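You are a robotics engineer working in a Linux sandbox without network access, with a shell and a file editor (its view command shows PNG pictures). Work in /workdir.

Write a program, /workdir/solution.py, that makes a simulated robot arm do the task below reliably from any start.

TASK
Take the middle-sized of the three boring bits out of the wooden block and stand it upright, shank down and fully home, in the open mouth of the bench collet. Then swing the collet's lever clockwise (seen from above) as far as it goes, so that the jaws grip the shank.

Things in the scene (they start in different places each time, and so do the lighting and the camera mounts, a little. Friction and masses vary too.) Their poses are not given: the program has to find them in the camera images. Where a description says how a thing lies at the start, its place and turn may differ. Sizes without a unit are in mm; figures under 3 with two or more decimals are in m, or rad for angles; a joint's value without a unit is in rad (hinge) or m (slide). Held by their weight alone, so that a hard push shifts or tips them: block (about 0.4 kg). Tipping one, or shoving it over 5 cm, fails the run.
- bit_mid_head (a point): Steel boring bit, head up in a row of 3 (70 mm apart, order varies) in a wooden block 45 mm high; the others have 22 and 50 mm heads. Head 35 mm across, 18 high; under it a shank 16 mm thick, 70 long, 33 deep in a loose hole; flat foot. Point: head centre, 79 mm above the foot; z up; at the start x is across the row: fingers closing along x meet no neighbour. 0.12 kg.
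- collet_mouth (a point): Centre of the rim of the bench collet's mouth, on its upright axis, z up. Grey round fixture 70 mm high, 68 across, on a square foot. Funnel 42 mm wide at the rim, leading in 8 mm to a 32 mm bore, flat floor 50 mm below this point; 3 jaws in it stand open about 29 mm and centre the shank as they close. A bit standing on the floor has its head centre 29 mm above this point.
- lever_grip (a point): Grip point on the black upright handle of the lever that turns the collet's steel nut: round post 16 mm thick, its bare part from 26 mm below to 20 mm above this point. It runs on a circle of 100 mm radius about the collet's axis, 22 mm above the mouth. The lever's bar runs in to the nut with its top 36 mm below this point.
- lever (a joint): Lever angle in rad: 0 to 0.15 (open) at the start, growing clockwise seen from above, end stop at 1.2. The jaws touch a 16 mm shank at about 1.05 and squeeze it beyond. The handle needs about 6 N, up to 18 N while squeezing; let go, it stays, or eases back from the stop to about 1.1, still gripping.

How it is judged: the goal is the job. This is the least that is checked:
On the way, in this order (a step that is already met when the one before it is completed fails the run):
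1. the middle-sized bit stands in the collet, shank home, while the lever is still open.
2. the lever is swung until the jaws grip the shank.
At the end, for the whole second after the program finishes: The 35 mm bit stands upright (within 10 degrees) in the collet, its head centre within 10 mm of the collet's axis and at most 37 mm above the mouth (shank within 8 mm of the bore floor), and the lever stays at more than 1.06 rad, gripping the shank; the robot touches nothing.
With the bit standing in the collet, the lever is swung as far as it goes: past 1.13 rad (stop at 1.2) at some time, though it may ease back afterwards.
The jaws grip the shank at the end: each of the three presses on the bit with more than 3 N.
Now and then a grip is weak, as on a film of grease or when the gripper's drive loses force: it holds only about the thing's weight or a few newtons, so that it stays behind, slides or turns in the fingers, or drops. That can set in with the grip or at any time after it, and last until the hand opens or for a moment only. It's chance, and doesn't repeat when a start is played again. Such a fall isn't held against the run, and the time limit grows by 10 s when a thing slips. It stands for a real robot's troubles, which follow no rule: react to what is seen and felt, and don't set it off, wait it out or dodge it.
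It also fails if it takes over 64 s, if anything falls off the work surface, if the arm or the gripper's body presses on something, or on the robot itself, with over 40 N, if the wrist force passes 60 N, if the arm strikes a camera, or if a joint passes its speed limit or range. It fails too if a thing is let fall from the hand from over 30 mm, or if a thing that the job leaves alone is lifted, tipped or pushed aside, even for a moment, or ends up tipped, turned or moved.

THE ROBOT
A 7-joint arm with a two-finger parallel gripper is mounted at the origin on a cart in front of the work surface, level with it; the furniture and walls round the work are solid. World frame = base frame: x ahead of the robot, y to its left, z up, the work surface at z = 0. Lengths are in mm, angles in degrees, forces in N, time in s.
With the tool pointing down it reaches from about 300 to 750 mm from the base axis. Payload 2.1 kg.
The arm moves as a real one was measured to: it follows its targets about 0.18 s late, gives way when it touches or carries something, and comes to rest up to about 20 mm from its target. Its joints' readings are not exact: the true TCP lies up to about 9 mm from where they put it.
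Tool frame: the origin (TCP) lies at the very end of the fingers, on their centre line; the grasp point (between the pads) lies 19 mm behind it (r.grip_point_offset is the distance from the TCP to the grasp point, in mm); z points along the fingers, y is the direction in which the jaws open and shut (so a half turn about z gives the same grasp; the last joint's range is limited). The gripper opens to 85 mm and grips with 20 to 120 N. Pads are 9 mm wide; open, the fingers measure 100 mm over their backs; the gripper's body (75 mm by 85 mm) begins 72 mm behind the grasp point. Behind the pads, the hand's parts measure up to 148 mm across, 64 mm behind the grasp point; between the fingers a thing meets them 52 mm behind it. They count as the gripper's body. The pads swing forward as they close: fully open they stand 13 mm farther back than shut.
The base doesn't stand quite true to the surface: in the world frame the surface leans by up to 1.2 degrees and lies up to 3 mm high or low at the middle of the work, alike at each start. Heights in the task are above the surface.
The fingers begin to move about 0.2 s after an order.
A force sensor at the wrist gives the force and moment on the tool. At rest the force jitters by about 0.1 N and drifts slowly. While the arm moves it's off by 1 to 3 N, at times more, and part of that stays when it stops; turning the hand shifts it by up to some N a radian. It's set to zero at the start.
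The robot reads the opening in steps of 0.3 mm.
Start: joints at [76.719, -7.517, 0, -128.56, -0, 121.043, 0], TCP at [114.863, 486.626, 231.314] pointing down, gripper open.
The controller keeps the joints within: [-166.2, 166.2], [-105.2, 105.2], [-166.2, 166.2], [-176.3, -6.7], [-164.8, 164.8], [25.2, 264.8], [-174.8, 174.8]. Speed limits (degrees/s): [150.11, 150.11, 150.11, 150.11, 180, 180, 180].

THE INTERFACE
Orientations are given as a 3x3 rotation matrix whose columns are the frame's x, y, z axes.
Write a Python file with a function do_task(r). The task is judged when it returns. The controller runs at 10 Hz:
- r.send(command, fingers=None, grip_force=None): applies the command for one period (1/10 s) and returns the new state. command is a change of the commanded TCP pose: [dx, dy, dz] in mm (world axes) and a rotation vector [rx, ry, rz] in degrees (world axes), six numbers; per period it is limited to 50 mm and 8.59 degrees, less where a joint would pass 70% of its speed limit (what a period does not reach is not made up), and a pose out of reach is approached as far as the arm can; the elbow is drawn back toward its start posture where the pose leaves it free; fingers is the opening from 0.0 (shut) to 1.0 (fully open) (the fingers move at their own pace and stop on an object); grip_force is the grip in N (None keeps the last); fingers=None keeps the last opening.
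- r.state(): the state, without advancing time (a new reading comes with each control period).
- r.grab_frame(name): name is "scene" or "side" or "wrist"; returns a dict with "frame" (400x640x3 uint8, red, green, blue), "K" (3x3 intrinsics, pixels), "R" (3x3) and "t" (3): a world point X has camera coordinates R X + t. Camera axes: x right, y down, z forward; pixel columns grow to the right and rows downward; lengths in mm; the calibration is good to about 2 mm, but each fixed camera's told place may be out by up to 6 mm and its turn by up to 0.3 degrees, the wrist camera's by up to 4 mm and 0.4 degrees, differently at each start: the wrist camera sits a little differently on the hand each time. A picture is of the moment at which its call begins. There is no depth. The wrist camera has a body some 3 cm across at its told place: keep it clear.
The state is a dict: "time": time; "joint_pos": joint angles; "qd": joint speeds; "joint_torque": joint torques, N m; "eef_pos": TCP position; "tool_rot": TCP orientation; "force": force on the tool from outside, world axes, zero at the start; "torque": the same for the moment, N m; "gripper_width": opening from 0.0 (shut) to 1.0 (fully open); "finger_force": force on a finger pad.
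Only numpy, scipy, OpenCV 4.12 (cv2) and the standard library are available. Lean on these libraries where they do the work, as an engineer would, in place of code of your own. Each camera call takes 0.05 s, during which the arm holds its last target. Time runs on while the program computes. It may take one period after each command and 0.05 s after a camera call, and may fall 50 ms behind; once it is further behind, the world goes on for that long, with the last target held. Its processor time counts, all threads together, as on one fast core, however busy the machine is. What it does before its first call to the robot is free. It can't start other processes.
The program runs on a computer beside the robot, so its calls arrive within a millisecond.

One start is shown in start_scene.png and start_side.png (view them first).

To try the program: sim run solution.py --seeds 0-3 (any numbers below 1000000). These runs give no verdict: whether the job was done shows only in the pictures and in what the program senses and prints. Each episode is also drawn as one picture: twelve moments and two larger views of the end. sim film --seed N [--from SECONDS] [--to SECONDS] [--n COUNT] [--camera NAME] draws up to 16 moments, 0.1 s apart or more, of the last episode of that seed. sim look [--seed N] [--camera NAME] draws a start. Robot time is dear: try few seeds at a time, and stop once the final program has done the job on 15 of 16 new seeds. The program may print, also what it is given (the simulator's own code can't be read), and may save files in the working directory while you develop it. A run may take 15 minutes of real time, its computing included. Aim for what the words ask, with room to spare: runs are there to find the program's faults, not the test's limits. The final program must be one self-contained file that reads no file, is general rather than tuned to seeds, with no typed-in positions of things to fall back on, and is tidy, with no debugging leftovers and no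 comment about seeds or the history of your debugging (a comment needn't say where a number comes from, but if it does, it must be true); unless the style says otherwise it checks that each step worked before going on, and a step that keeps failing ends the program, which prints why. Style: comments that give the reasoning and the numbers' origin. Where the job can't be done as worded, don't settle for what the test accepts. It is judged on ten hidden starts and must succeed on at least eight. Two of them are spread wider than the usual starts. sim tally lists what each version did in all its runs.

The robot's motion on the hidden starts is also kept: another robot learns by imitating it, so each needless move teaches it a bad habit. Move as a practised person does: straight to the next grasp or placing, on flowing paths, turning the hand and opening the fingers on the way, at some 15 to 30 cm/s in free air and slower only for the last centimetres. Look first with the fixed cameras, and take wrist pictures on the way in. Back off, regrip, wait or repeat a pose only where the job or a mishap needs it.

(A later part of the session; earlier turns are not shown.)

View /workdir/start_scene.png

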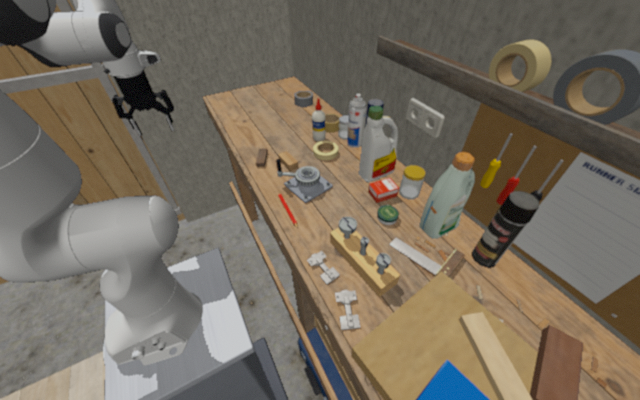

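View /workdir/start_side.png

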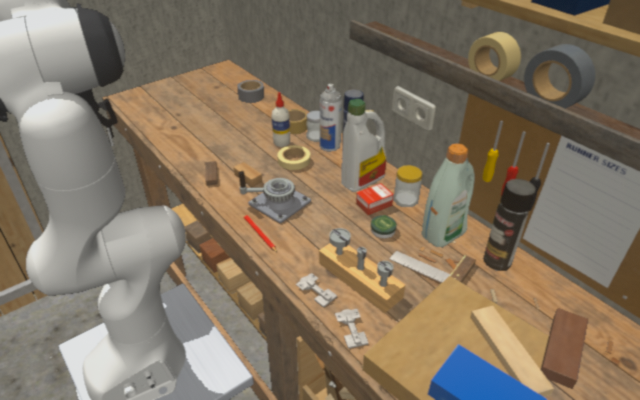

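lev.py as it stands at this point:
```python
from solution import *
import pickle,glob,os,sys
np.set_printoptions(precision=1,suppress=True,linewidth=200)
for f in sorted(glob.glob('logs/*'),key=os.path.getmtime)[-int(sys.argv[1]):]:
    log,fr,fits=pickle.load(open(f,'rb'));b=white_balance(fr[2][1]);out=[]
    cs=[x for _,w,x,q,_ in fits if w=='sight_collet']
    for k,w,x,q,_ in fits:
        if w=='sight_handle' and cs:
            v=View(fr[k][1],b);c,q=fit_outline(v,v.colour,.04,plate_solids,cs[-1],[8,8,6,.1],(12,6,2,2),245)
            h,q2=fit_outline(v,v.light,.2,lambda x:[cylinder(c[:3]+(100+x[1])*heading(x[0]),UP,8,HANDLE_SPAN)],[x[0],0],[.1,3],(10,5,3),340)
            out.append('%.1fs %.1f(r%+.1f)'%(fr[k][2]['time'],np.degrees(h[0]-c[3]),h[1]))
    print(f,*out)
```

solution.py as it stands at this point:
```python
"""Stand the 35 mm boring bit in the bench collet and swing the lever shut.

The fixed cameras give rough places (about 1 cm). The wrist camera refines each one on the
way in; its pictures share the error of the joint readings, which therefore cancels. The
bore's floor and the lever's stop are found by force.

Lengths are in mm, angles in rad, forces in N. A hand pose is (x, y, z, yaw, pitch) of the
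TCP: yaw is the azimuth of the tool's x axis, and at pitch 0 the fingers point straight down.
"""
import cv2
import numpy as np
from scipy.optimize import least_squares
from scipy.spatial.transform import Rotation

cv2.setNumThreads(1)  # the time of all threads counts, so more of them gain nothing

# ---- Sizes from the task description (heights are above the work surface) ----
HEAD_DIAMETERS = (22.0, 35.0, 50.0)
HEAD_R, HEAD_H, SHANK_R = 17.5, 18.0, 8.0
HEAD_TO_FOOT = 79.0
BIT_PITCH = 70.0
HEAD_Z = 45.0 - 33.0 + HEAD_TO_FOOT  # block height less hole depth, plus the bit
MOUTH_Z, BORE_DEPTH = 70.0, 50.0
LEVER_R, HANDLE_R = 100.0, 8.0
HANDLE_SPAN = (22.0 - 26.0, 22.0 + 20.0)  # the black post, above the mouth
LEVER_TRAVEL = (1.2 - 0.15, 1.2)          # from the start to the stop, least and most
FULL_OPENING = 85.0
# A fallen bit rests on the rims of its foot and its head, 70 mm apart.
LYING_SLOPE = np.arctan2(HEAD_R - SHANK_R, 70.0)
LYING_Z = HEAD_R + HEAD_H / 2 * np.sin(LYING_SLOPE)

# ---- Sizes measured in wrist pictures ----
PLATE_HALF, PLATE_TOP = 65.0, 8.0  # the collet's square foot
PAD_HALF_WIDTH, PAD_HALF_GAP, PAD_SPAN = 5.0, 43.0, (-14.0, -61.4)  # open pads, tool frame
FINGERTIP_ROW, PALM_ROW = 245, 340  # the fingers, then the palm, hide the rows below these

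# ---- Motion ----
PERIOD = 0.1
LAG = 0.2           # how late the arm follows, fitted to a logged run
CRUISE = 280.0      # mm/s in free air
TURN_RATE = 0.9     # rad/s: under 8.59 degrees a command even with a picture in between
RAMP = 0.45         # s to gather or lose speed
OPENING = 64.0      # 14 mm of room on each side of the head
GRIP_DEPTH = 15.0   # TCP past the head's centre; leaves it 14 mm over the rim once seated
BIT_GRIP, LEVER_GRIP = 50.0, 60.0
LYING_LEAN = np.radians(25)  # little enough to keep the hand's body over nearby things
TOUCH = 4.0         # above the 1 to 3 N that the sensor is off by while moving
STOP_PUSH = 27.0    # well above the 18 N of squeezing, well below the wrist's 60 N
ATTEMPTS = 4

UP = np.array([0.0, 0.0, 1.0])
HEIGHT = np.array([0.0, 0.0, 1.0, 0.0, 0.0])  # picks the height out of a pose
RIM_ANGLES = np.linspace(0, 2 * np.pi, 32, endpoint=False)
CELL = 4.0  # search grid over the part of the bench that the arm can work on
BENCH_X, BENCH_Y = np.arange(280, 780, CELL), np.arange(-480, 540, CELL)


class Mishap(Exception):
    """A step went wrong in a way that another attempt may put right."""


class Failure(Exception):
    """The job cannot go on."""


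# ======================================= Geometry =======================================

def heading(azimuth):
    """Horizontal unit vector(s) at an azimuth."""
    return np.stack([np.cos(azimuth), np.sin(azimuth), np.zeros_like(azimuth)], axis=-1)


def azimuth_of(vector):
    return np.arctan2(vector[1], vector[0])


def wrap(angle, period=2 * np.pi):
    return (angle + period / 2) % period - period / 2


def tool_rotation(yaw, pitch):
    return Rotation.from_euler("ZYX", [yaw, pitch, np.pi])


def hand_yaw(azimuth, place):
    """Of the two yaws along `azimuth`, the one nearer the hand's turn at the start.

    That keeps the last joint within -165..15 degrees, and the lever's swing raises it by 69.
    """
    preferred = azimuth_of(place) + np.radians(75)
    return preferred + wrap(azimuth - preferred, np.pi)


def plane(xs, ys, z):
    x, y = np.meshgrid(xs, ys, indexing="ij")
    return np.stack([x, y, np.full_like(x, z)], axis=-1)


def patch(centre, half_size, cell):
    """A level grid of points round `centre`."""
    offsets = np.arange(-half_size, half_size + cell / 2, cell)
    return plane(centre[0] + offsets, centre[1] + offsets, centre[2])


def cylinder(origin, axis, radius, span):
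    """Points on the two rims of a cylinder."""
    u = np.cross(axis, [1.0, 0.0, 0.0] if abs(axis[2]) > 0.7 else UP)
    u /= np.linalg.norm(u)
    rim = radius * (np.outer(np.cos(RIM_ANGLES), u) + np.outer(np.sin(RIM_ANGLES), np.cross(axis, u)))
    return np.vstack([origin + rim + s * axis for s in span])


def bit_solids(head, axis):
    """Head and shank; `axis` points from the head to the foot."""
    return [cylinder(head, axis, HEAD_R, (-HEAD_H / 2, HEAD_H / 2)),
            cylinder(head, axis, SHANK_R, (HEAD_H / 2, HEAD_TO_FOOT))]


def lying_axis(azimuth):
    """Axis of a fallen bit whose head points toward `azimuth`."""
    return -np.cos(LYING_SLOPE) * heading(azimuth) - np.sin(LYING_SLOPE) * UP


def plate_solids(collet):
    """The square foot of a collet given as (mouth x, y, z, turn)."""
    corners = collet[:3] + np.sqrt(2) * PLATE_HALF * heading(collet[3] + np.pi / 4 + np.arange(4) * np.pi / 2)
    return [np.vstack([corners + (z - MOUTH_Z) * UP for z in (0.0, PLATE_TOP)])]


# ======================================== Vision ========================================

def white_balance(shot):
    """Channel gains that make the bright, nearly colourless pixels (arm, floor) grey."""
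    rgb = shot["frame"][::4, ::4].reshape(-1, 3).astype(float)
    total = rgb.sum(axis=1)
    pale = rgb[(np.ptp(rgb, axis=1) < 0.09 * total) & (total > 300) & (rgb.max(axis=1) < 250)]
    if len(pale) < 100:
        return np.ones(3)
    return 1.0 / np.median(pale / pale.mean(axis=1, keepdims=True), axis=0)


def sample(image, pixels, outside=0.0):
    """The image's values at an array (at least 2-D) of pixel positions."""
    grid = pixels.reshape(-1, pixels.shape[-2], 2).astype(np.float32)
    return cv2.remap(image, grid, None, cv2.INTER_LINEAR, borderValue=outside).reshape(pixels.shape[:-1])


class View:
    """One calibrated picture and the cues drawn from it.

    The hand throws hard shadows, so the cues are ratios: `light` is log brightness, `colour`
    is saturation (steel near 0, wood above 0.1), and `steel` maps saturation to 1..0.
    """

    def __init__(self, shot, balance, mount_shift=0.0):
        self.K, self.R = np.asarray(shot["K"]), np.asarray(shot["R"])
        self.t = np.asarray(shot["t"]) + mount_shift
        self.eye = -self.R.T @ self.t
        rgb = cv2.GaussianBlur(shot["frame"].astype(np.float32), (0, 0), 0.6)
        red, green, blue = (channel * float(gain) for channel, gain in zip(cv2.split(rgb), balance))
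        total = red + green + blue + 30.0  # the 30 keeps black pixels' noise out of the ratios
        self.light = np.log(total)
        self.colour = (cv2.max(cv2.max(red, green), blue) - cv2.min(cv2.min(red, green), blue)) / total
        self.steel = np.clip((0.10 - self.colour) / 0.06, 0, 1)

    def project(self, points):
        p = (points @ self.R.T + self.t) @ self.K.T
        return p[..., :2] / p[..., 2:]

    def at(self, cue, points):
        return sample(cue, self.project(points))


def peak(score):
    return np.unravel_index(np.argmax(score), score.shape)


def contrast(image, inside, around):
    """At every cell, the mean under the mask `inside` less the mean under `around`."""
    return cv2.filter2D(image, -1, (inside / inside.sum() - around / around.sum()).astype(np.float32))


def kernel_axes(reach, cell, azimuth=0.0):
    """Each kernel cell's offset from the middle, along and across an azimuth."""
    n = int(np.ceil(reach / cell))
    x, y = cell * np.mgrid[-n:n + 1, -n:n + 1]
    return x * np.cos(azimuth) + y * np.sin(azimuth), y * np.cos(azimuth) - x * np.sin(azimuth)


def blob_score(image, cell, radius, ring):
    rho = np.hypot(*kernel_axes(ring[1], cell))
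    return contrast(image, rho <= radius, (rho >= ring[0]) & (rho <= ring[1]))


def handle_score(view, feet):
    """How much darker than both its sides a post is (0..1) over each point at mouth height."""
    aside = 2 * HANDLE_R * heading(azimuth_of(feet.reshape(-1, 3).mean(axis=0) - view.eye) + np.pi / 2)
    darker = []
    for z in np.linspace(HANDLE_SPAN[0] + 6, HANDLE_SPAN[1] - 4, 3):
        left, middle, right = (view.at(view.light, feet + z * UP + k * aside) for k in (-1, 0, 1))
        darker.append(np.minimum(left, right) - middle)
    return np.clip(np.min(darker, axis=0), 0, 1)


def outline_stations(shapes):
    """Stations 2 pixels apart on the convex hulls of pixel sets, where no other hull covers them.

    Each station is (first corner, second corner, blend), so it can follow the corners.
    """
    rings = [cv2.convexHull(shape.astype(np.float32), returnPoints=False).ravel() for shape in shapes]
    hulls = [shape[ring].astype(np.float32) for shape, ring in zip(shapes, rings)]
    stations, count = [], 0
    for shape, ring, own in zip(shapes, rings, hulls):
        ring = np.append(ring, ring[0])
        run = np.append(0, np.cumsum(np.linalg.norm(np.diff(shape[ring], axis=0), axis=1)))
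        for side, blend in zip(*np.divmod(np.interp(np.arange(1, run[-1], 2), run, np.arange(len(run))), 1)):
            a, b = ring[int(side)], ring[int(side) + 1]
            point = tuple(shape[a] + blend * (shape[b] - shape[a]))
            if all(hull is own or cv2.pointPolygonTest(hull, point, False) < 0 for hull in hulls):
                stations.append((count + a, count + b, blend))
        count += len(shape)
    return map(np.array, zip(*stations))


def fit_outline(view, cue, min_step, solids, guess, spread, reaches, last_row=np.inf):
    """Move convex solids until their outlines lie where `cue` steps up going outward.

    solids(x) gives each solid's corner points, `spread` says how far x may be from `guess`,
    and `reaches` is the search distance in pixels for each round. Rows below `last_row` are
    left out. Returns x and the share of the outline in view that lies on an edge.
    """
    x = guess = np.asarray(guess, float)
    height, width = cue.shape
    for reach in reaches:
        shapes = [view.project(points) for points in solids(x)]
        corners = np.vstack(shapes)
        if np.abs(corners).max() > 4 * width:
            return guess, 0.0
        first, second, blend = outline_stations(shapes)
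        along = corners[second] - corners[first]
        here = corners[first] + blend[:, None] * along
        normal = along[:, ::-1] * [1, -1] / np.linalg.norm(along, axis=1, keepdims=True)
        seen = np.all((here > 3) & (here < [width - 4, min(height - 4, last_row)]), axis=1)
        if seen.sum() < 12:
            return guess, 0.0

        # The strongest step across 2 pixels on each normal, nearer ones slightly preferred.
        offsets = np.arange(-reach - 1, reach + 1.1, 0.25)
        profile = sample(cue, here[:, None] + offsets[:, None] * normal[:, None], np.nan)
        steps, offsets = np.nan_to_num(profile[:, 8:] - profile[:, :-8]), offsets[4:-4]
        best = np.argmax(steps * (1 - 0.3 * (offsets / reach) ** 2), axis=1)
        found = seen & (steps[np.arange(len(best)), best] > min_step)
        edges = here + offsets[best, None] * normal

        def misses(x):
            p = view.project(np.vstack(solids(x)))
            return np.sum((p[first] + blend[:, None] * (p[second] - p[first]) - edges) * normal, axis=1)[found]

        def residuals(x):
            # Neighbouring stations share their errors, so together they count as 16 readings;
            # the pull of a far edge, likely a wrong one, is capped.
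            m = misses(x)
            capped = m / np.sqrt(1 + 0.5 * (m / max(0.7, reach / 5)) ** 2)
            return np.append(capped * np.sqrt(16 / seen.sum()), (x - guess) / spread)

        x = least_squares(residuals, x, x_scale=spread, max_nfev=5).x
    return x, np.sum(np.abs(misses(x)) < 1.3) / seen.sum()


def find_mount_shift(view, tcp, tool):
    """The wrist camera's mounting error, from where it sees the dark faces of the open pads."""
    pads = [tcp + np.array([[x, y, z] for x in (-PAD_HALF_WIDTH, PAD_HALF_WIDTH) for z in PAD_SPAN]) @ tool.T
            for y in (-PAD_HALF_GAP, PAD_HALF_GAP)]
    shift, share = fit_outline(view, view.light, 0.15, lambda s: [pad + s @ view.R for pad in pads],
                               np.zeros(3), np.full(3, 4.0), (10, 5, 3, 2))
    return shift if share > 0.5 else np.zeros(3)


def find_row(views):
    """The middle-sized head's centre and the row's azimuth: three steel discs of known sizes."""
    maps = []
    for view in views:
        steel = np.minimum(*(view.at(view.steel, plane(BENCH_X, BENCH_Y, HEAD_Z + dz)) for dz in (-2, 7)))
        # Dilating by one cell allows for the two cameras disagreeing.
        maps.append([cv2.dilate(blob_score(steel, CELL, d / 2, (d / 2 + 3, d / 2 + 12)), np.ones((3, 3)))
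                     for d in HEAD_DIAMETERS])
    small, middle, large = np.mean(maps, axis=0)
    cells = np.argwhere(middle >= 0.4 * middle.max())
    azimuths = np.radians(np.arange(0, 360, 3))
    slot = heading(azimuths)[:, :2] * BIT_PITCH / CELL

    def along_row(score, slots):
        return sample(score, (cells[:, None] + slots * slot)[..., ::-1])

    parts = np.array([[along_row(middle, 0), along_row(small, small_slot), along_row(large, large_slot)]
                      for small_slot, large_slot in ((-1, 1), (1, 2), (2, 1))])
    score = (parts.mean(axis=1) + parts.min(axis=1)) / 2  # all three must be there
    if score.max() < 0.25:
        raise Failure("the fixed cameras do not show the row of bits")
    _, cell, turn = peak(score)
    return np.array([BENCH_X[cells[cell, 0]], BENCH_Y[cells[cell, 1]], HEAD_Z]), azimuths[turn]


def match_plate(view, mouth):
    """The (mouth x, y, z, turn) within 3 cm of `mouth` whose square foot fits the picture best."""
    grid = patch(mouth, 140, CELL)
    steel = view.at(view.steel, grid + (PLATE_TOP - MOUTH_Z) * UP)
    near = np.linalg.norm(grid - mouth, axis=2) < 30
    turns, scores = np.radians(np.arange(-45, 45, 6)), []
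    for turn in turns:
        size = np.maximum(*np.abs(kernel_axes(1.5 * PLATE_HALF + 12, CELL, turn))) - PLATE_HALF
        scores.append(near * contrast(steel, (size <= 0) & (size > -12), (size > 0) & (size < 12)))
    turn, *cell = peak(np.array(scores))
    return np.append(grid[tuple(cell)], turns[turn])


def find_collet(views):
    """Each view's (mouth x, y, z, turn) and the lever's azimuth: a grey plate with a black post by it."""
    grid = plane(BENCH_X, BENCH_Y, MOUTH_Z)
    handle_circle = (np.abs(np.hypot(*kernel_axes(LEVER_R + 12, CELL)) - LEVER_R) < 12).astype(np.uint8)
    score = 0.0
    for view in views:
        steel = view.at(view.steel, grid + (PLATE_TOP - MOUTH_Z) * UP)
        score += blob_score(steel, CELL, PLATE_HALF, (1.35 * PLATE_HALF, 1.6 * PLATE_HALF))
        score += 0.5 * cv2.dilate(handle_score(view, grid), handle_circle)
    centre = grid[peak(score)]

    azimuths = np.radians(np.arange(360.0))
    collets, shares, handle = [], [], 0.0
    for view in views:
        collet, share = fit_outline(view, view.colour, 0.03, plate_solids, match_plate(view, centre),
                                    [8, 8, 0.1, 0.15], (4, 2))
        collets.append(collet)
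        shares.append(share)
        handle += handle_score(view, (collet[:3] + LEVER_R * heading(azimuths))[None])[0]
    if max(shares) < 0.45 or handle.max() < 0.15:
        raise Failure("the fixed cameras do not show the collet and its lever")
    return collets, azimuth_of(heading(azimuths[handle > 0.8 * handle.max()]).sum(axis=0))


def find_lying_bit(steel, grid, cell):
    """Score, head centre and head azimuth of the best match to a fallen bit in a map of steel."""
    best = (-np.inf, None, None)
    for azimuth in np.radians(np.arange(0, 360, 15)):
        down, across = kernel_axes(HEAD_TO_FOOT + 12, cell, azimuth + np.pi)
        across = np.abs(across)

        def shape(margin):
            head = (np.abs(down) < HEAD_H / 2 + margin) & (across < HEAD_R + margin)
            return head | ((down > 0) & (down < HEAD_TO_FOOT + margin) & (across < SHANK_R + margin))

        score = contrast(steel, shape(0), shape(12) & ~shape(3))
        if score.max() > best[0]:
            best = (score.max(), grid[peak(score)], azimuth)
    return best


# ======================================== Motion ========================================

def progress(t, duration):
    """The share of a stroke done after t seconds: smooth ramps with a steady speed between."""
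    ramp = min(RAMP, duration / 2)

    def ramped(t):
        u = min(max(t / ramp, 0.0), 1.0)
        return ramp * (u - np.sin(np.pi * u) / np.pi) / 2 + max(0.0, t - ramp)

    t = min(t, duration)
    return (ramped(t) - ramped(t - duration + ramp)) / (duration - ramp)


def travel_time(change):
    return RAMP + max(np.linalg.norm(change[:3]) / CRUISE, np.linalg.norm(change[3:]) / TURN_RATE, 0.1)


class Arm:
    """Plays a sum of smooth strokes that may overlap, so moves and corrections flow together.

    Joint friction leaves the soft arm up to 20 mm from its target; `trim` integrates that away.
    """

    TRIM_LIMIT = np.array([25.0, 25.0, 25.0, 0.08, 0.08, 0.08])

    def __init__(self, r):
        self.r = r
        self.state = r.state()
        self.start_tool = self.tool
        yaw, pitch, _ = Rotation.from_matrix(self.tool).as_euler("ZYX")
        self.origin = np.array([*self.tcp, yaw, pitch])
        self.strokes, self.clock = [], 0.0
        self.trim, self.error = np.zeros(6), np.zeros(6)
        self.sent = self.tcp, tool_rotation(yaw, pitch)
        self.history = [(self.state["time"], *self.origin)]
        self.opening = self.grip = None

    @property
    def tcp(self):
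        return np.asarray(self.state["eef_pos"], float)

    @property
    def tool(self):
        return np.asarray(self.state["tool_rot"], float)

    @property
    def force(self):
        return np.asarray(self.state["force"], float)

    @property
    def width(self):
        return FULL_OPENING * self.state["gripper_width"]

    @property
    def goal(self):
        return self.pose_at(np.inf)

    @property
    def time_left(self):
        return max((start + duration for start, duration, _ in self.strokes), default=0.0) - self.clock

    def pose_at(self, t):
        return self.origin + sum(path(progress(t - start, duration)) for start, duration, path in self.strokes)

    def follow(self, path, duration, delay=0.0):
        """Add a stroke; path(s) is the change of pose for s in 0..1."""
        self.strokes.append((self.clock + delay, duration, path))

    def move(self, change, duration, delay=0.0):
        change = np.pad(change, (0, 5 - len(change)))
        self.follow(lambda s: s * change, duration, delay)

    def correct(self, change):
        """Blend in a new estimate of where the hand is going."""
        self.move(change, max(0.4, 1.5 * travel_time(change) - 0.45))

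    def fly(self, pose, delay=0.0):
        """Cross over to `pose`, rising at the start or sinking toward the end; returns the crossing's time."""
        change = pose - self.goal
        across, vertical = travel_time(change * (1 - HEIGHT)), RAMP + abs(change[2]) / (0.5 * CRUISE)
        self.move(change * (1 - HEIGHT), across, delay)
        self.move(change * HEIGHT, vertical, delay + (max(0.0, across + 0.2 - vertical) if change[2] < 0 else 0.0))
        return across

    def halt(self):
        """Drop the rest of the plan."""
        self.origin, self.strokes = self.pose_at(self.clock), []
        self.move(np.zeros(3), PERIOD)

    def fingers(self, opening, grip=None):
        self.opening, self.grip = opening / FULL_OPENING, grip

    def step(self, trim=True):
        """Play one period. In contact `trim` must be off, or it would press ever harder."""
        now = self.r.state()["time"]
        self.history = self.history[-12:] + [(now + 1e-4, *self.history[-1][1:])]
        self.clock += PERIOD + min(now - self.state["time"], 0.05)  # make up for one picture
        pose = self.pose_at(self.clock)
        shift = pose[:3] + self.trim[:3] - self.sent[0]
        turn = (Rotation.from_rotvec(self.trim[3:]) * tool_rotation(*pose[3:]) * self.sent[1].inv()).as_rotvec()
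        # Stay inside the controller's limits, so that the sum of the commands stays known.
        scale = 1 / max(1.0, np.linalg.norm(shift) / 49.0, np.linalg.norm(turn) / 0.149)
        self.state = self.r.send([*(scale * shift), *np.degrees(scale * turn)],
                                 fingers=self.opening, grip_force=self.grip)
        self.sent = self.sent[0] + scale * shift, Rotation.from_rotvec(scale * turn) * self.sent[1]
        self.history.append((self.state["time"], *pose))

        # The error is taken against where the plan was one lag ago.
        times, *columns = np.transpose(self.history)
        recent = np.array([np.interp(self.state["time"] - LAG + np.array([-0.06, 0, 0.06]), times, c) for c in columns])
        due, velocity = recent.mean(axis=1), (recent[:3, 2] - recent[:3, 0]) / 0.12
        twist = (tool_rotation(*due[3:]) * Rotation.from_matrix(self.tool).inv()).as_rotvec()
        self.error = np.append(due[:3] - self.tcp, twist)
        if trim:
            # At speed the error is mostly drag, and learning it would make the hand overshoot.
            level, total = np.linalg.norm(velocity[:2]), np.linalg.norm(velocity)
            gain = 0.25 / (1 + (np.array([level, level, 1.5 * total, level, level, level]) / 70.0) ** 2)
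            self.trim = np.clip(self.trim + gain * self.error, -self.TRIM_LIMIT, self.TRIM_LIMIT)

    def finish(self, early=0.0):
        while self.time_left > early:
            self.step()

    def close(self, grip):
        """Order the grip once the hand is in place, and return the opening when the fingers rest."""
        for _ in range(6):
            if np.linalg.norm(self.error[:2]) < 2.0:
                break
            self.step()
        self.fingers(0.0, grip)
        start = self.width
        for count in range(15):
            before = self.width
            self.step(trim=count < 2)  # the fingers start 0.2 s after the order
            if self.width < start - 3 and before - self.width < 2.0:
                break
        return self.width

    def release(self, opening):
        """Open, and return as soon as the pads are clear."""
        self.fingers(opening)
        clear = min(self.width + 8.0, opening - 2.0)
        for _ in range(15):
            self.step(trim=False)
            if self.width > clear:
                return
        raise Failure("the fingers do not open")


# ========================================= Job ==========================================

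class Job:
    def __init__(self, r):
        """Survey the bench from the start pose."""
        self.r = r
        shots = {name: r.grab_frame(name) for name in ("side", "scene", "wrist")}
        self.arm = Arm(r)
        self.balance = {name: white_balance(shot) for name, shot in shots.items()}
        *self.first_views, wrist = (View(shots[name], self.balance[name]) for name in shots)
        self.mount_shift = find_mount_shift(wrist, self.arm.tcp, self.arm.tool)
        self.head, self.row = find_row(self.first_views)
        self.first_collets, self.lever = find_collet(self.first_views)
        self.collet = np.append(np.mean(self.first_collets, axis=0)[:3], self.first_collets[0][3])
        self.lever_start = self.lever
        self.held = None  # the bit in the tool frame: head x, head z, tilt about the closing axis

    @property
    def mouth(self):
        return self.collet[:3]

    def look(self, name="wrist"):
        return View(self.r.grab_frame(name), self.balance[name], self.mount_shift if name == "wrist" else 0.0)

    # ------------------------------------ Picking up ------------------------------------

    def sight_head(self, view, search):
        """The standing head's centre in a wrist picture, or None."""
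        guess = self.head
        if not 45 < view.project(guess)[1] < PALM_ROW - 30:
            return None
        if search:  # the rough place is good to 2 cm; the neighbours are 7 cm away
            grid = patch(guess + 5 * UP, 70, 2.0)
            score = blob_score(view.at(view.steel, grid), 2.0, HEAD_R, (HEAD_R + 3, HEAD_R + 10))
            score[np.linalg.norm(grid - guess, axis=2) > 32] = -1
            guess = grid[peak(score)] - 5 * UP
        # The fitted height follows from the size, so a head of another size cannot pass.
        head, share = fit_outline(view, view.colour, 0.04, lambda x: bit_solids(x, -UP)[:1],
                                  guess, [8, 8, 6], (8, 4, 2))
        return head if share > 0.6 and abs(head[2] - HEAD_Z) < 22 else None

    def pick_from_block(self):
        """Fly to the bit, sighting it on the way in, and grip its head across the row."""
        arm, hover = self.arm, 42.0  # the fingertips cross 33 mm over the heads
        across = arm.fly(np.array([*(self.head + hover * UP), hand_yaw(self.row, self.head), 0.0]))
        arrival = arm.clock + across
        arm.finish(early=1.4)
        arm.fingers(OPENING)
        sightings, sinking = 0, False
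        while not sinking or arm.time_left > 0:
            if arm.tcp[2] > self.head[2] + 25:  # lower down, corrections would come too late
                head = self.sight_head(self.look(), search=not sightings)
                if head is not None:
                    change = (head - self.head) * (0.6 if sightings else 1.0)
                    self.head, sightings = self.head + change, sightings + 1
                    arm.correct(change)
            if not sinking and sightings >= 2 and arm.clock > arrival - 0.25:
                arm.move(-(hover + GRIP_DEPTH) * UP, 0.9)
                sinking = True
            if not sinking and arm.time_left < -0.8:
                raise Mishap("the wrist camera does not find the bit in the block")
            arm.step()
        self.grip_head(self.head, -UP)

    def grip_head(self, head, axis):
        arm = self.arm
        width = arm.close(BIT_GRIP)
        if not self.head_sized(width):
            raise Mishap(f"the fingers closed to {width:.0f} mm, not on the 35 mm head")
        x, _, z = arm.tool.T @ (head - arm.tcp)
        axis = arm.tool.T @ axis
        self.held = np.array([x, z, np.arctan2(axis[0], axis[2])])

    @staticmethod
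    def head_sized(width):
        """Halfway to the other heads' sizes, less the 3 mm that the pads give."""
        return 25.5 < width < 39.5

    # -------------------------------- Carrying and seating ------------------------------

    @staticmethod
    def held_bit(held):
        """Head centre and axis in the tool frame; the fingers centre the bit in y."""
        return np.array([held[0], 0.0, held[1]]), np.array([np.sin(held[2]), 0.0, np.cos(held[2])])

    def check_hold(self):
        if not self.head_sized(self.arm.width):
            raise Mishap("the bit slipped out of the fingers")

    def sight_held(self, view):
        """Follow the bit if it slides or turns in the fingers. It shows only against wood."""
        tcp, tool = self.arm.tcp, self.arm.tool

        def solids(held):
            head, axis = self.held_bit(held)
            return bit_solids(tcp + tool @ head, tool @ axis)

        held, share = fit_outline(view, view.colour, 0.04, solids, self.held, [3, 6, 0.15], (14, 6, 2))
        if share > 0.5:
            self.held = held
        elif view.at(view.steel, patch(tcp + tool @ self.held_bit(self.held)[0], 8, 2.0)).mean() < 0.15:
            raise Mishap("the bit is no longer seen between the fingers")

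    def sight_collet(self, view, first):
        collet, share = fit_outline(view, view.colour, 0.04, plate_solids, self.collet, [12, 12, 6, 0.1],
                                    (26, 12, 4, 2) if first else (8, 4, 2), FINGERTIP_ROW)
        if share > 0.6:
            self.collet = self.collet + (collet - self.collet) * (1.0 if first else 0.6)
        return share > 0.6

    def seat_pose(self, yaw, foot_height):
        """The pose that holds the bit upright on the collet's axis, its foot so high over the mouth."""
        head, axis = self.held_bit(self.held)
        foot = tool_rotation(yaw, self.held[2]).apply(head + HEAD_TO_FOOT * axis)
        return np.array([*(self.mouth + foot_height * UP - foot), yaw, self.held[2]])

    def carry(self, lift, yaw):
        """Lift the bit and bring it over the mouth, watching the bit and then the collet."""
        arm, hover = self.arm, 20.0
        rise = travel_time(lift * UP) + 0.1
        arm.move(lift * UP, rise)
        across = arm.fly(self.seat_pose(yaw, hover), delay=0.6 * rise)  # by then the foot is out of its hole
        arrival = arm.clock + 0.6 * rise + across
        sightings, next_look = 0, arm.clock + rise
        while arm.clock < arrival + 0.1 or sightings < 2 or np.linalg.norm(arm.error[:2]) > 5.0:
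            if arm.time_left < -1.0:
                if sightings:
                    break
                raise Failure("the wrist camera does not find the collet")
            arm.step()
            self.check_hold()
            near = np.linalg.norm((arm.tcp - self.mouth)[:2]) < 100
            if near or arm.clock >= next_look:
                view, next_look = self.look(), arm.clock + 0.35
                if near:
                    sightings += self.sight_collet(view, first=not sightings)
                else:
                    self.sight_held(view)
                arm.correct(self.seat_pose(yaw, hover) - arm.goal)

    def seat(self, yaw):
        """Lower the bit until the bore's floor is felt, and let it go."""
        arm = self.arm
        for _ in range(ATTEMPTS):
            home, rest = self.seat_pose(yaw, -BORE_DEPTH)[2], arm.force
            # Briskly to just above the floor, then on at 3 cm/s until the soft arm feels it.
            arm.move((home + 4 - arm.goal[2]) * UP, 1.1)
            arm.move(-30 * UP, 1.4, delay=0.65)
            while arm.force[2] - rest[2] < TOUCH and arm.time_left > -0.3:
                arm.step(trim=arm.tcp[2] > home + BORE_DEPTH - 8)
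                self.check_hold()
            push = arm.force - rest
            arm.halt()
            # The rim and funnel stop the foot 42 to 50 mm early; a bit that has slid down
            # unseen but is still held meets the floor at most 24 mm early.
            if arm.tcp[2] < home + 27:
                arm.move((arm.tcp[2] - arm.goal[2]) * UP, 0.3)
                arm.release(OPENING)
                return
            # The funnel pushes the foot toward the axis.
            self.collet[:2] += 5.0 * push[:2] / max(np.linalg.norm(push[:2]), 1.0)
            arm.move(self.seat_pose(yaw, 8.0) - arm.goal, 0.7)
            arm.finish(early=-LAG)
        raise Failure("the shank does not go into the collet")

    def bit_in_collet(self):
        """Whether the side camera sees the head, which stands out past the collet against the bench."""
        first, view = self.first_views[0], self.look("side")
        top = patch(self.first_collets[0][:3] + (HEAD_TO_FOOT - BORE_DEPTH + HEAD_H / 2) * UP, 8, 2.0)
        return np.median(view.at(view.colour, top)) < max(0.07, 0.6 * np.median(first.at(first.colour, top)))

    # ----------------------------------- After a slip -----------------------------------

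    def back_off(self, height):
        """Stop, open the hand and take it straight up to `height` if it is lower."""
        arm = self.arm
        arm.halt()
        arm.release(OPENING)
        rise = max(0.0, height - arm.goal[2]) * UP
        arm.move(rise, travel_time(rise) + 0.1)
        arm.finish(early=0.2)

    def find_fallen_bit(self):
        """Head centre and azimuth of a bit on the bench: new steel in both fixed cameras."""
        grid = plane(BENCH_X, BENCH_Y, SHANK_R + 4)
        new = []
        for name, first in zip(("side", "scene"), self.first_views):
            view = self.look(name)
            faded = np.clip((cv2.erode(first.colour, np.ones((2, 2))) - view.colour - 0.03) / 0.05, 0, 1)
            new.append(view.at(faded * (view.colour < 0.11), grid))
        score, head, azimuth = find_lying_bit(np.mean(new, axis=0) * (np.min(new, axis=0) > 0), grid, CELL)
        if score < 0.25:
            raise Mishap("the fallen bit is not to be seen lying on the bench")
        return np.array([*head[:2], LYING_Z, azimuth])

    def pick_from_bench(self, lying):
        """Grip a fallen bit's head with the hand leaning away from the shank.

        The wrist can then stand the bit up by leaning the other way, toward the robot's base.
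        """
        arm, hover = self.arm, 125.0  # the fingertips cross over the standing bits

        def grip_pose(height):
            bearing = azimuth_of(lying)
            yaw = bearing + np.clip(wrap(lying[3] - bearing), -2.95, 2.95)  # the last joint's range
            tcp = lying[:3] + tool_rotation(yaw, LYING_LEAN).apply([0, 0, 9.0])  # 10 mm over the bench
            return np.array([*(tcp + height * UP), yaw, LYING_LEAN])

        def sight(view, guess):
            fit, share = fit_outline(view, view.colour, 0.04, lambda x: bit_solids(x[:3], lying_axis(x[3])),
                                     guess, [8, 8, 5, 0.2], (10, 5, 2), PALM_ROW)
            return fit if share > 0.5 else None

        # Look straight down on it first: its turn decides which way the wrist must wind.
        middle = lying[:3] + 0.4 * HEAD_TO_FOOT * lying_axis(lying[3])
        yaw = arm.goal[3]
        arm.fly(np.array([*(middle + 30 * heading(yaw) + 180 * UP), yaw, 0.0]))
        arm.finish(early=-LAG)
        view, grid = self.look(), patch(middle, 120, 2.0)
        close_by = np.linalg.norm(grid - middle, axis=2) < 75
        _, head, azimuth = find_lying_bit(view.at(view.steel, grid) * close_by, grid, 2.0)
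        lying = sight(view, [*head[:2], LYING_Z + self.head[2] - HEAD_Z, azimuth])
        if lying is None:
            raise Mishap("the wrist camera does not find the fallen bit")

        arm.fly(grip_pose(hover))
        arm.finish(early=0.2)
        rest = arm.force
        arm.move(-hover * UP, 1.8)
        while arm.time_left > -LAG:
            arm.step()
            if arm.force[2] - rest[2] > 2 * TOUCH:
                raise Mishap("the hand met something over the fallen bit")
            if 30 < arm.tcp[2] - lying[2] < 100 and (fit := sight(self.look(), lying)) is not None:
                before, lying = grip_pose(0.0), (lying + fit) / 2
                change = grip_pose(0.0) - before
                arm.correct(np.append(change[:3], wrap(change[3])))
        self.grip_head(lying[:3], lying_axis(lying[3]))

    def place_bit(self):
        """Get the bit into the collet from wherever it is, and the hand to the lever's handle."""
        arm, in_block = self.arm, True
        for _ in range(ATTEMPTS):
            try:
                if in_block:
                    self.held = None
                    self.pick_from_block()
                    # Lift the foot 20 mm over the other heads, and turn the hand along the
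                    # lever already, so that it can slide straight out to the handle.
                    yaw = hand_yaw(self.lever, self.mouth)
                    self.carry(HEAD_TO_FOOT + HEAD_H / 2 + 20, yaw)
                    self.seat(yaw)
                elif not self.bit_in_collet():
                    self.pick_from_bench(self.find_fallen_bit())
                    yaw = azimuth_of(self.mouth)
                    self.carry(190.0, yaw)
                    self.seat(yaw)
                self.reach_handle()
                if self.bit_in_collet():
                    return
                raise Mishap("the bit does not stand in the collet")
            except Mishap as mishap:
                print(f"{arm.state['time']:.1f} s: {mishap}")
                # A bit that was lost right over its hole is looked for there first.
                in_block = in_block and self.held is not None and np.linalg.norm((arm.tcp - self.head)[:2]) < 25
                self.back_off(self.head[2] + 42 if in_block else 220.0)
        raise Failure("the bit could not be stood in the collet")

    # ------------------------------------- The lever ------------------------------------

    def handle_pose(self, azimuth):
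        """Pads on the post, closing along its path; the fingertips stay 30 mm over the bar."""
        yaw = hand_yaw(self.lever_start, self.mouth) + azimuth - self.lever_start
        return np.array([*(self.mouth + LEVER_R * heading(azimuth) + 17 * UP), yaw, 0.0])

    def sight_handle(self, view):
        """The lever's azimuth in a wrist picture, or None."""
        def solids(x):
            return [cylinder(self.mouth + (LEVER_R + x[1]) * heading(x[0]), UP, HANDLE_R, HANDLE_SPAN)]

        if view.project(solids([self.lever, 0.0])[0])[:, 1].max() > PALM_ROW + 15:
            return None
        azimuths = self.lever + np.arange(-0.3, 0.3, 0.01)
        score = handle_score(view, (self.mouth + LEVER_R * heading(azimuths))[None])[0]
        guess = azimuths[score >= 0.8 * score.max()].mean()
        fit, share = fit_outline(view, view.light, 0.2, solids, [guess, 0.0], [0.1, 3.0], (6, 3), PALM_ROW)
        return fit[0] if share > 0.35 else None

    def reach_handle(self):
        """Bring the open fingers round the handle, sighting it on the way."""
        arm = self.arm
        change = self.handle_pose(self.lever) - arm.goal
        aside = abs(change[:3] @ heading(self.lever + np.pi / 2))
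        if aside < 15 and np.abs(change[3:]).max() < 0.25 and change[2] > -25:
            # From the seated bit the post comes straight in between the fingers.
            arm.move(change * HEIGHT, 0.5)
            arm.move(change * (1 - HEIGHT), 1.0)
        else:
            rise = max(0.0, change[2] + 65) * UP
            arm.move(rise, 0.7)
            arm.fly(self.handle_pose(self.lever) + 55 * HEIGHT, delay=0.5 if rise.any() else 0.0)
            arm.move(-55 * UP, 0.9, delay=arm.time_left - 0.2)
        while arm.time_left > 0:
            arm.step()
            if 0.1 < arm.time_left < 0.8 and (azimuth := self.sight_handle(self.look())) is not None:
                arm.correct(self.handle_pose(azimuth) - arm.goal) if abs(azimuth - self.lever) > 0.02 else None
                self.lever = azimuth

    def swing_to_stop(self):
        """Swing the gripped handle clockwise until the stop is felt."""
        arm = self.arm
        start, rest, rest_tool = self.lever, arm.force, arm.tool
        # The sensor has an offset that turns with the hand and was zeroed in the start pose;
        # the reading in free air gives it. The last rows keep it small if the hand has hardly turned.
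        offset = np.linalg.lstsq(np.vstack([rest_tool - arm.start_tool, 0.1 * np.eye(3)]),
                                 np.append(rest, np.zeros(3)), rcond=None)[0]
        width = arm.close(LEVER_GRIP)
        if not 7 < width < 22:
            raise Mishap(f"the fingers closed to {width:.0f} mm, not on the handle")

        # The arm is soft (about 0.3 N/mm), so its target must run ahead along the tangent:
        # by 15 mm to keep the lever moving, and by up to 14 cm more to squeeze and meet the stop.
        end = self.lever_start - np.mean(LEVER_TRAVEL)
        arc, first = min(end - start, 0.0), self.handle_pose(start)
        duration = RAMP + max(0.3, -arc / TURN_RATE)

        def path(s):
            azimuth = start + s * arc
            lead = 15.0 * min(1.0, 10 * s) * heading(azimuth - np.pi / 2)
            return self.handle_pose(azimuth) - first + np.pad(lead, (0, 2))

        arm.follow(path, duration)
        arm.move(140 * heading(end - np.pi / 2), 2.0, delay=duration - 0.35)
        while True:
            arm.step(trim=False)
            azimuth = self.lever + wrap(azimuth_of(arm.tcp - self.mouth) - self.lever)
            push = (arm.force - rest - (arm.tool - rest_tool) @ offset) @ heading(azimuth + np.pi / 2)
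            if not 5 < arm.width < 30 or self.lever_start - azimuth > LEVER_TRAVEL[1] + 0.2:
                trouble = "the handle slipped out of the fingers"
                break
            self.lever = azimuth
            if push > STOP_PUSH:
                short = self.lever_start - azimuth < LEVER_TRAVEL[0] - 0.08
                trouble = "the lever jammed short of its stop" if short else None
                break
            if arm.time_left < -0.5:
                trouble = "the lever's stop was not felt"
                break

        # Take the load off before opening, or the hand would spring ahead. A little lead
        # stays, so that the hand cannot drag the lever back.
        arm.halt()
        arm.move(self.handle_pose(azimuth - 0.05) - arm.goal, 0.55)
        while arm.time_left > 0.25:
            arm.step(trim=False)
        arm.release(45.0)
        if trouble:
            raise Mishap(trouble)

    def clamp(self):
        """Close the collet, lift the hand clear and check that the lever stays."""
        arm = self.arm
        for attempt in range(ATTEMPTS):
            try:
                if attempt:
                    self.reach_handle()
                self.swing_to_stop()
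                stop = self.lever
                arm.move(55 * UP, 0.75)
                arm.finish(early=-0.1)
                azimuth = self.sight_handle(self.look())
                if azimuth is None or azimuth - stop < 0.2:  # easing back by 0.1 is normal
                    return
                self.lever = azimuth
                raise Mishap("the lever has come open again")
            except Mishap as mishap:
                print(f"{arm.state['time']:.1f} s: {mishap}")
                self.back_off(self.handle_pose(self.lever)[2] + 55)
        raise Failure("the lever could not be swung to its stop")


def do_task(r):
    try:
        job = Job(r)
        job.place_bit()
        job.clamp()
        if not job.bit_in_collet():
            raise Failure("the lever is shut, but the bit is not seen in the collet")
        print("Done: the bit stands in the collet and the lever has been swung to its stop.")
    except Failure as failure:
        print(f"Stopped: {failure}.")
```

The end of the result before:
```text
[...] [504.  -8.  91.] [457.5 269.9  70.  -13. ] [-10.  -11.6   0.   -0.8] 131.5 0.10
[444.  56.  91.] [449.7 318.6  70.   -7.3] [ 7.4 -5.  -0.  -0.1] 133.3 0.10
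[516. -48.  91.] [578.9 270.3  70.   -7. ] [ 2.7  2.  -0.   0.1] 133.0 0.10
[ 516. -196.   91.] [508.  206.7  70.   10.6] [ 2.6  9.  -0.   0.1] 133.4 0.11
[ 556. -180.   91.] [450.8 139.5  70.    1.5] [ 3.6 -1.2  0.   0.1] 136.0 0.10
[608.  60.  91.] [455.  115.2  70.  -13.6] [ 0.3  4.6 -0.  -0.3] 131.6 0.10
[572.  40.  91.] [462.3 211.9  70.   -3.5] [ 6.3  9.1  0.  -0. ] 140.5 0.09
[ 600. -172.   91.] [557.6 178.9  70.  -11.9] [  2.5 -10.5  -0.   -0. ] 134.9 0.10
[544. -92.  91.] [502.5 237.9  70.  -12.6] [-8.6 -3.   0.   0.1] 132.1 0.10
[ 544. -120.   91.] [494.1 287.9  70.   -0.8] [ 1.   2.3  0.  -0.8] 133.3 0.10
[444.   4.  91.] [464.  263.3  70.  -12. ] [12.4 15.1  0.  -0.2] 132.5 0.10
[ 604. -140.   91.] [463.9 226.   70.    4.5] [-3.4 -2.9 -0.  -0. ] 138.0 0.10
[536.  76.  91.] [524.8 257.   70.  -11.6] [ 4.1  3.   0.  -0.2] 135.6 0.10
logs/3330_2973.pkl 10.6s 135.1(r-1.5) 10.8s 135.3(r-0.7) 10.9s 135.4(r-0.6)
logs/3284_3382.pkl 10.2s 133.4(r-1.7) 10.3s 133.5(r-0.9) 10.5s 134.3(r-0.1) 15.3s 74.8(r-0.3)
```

```bash
cd /workdir; python3 - <<'E'
s=open('solution.py').read()
def rep(a,b):
    global s
    assert s.count(a)==1,a
    s=s.replace(a,b)
rep("0.25 / (1 + (np.array([level, level, 1.5 * total, level, level, level]) / 70.0) ** 2)","0.28 / (1 + (np.array([level, level, 1.5 * total, level, level, level]) / 90.0) ** 2)")
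rep("""            if arm.tcp[2] > self.head[2] + 25:  # lower down, corrections would come too late
""","""            # Farther off the head is out of view; lower down, corrections would come too late.
            if np.linalg.norm((arm.tcp - self.head)[:2]) < 170 and arm.tcp[2] > self.head[2] + 35:
""")
rep("sightings < 2 or np.linalg.norm(arm.error[:2]) > 5.0:","sightings < 2 or np.linalg.norm(arm.error[:2]) > 12.0:")
rep("        while arm.clock < arrival + 0.1 or","        # The last error of tracking is trimmed away while the foot sinks to the funnel.\n        while arm.clock < arrival + 0.1 or")
rep("        if share > 0.5:\n            self.held","        if share > 0.35:  # the pads hide the head's sides\n            self.held")
a=s.index("    def bit_in_collet");b=s.index("    # ----------------------------------- After")
s=s[:a]+'''    def new_steel(self, camera, points):
        """At each point, how surely a fixed camera shows steel where it saw wood at the start."""
        view, first = self.look(FIXED_CAMERAS[camera]), self.first_views[camera]
        faded = np.clip((first.colour - view.colour - 0.03) / 0.05, 0, 1) * (view.colour < 0.11)
        hand = view.project(cylinder(self.arm.tcp, -self.arm.tool[:, 2], 55.0, (10.0, 500.0)))
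        cv2.fillConvexPoly(faded, cv2.convexHull(hand.astype(np.int32)), 0.0)  # black and white too
        return view.at(faded, points)

    def bit_in_collet(self):
        """Whether a fixed camera sees the head, which stands out past the collet against the bench."""
        for camera, (first, collet) in enumerate(zip(self.first_views, self.first_collets)):
            top = patch(collet[:3] + (HEAD_TO_FOOT - BORE_DEPTH + HEAD_H / 2) * UP, 14, 2.0)
            wood = first.at(first.colour, top) > 0.11
            # With something grey behind the head the camera cannot tell, and the touch must do.
            if wood.mean() < 0.15 or self.new_steel(camera, top)[wood].mean() > 0.25:
                return True
        return False

'''+s[b:]
a=s.index("        new = []\n");b=s.index("        if score < 0.25:\n            raise Mishap")
s=s[:a]+'''        new = np.mean([self.new_steel(camera, grid) for camera in range(len(FIXED_CAMERAS))], axis=0)
        score, head, azimuth = find_lying_bit(new, grid, CELL)
'''+s[b:]
rep("new steel in both fixed cameras","new steel in the fixed cameras")
rep("UP = np.array([0.0, 0.0, 1.0])",'FIXED_CAMERAS = ("side", "scene")\nUP = np.array([0.0, 0.0, 1.0])')
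rep('for name in ("side", "scene", "wrist")}','for name in (*FIXED_CAMERAS, "wrist")}')
a=s.index("        while arm.time_left > 0:\n            arm.step()\n            if 0.1 <");b=s.index("    def swing_to_stop")
s=s[:a]+'''        azimuth = None
        while arm.time_left > 0:
            arm.step()
            if azimuth is None and np.linalg.norm((arm.tcp - arm.goal[:3])[:2]) < 50:
                azimuth = self.sight_handle(self.look())
                if azimuth is not None:
                    arm.correct(self.handle_pose(azimuth) - self.handle_pose(self.lever))
                    self.lever = azimuth

'''+s[b:]
rep("""        arm = self.arm
        for attempt in range(ATTEMPTS):
""","""        arm, self.lever_start = self.arm, self.lever
        for attempt in range(ATTEMPTS):
""")
rep("""        # Take the load off before opening, or the hand would spring ahead. A little lead
        # stays, so that the hand cannot drag the lever back.
""","""        # Take the load off before opening, or the hand would spring ahead.
""")
rep("handle_pose(azimuth - 0.05)","handle_pose(azimuth)")
rep("arm.release(45.0)","arm.release(55.0)  # room for the handle to ease back by 10 mm")
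rep("""        if not job.bit_in_collet():
            raise Failure("the lever is shut, but the bit is not seen in the collet")
""","")
open('solution.py','w').write(s)
E
cat solution.py trace.txt > dev.py; sim run dev.py --seeds 3-6; python3 lev.py 4
```

```text
seed 3: ran (19.65 s, 0.15 s of it while the program computed)
  peaks (forces smoothed over 0.04 s; joint_speed as a share of its limit): {'wrist_N': 33.22, 'joint_speed': 0.34}
  printed:
    4.45 grip_head  held [  0.24 -17.15  -0.  ] head [517.47 -57.38  96.81] err [-3.3  1.1  2.2]
    6.85 carry   err [10.8  4.5  0.7]
    12.00 seat  below home 2.6 held [  3.55 -17.21  -0.  ] err [-3.  -4.2 -7.1]
    13.45 reach_handle  lever change -0.200 err [10.5  7.4 -4.5]
    13.45 bit_in_collet True  err [10.5  7.4 -4.5]
    17.40 swing_to_stop  travel 1.021 end-plate 65.8 err [  7.9 -12.4   4.3]
    Done: the bit stands in the collet and the lever has been swung to its stop.
    log 3382_2988 ff [0, 50, 3, 62]
       sight_head [0.86, 0.88, 0.87, 0.93, 0.9, 0.9, 0.9]
       sight_held [0.52, 0.19]
       sight_collet [0.96, 0.95, 0.89, 0.72, 0.72]
       sight_handle [0.47, 0.28]
       sight []
seed 4: ran (17.52 s, 0.17 s of it while the program computed)
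  peaks (forces smoothed over 0.04 s; joint_speed as a share of its limit): {'wrist_N': 30.86, 'joint_speed': 0.4}
  printed:
    5.62 grip_head  held [ -0.97 -12.79  -0.  ] head [ 538.01 -210.84   96.73] err [ 1.1 -1.1 -2.2]
    8.72 carry   err [10.6  4.3  1. ]
    10.28 seat  below home 1.8 held [  2.2  -12.82  -0.03] err [-4.7 -2.3 -4.4]
    11.53 reach_handle  lever change -0.056 err [-0.   0.1  1.3]
    11.53 bit_in_collet True  err [-0.   0.1  1.3]
    15.28 swing_to_stop  travel 1.154 end-plate 69.0 err [ 7.3 -1.2  1.4]
    Done: the bit stands in the collet and the lever has been swung to its stop.
    log 3443_3143 ff [1, 51, 60]
       sight_head [0.92, 1.0, 1.0, 0.97, 0.9]
       sight_held [0.81, 0.86, 0.62]
       sight_collet [0.92, 0.89, 0.89, 0.9, 0.93, 0.93]
       sight_handle [0.71, 0.81]
       sight []
seed 5: ran (16.09 s, 0.14 s of it while the program computed)
  peaks (forces smoothed over 0.04 s; joint_speed as a share of its limit): {'wrist_N': 29.35, 'joint_speed': 0.39}
  printed:
    4.79 grip_head  held [  2.2  -18.64  -0.01] head [ 508.04 -205.66   97.07] err [-4.3  2.   3.7]
    7.19 carry   err [ 8.9  1.2 -6. ]
    8.94 seat  below home -0.1 held [  5.33 -19.25  -0.03] err [ -2.9  -0.4 -10. ]
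    10.19 reach_handle  lever change -0.081 err [ 1.3 -0.6  0.7]
    10.19 bit_in_collet True  err [ 1.3 -0.6  0.7]
    13.84 swing_to_stop  travel 1.142 end-plate 69.4 err [ 6.1 -2.6  1.1]
    Done: the bit stands in the collet and the lever has been swung to its stop.
    log 3199_3161 ff [1, 50, 0, 61]
       sight_head [0.99, 1.0, 1.0, 0.95, 0.91]
       sight_held [0.46, 0.49, 0.13]
       sight_collet [0.99, 0.95, 0.93, 0.93]
       sight_handle [0.35, 0.83]
       sight []
seed 6: ran (17.62 s, 0.17 s of it while the program computed)
  peaks (forces smoothed over 0.04 s; joint_speed as a share of its limit): {'wrist_N': 32.25, 'joint_speed': 0.36}
  printed:
    5.37 grip_head  held [ -0.53 -13.46  -0.01] head [ 541.83 -145.77   97.53] err [ 0.6 -0.7 -1.5]
    8.17 carry   err [ 8.6  6.3 -0.7]
    9.82 seat  below home -0.2 held [  1.94 -12.99  -0.04] err [-4.7 -3.1 -7.9]
    11.12 reach_handle  lever change -0.070 err [ 1.5 -1.4  1.3]
    11.12 bit_in_collet True  err [ 1.5 -1.4  1.3]
    15.37 swing_to_stop  travel 1.037 end-plate 69.3 err [ 5.9 -1.5 -0.3]
    Done: the bit stands in the collet and the lever has been swung to its stop.
    log 3263_3137 ff [1, 51, 8, 57]
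       sight_head [0.87, 1.0, 1.0, 0.97, 0.9, 0.91]
       sight_held [0.69, 0.7, 0.25]
       sight_collet [0.99, 0.97, 0.92, 0.91, 0.93, 0.95]
       sight_handle [0.49, 0.69]
       sight []
seed 3 drawn, picture: /workdir/pics/film_32_3.png
seed 4 drawn, picture: /workdir/pics/film_32_4.png
seed 5 drawn, picture: /workdir/pics/film_32_5.png
seed 6 drawn, picture: /workdir/pics/film_32_6.png
4 run
logs/3199_3161.pkl 9.7s 136.8(r+1.3) 14.7s 74.6(r+1.7)
logs/3382_2988.pkl 12.8s 126.5(r-0.3) 18.3s 74.3(r+0.8)
logs/3443_3143.pkl 11.1s 136.4(r+0.6) 16.2s 75.0(r+0.5)
logs/3263_3137.pkl 10.7s 130.7(r-0.7) 16.3s 75.1(r-0.1)
```

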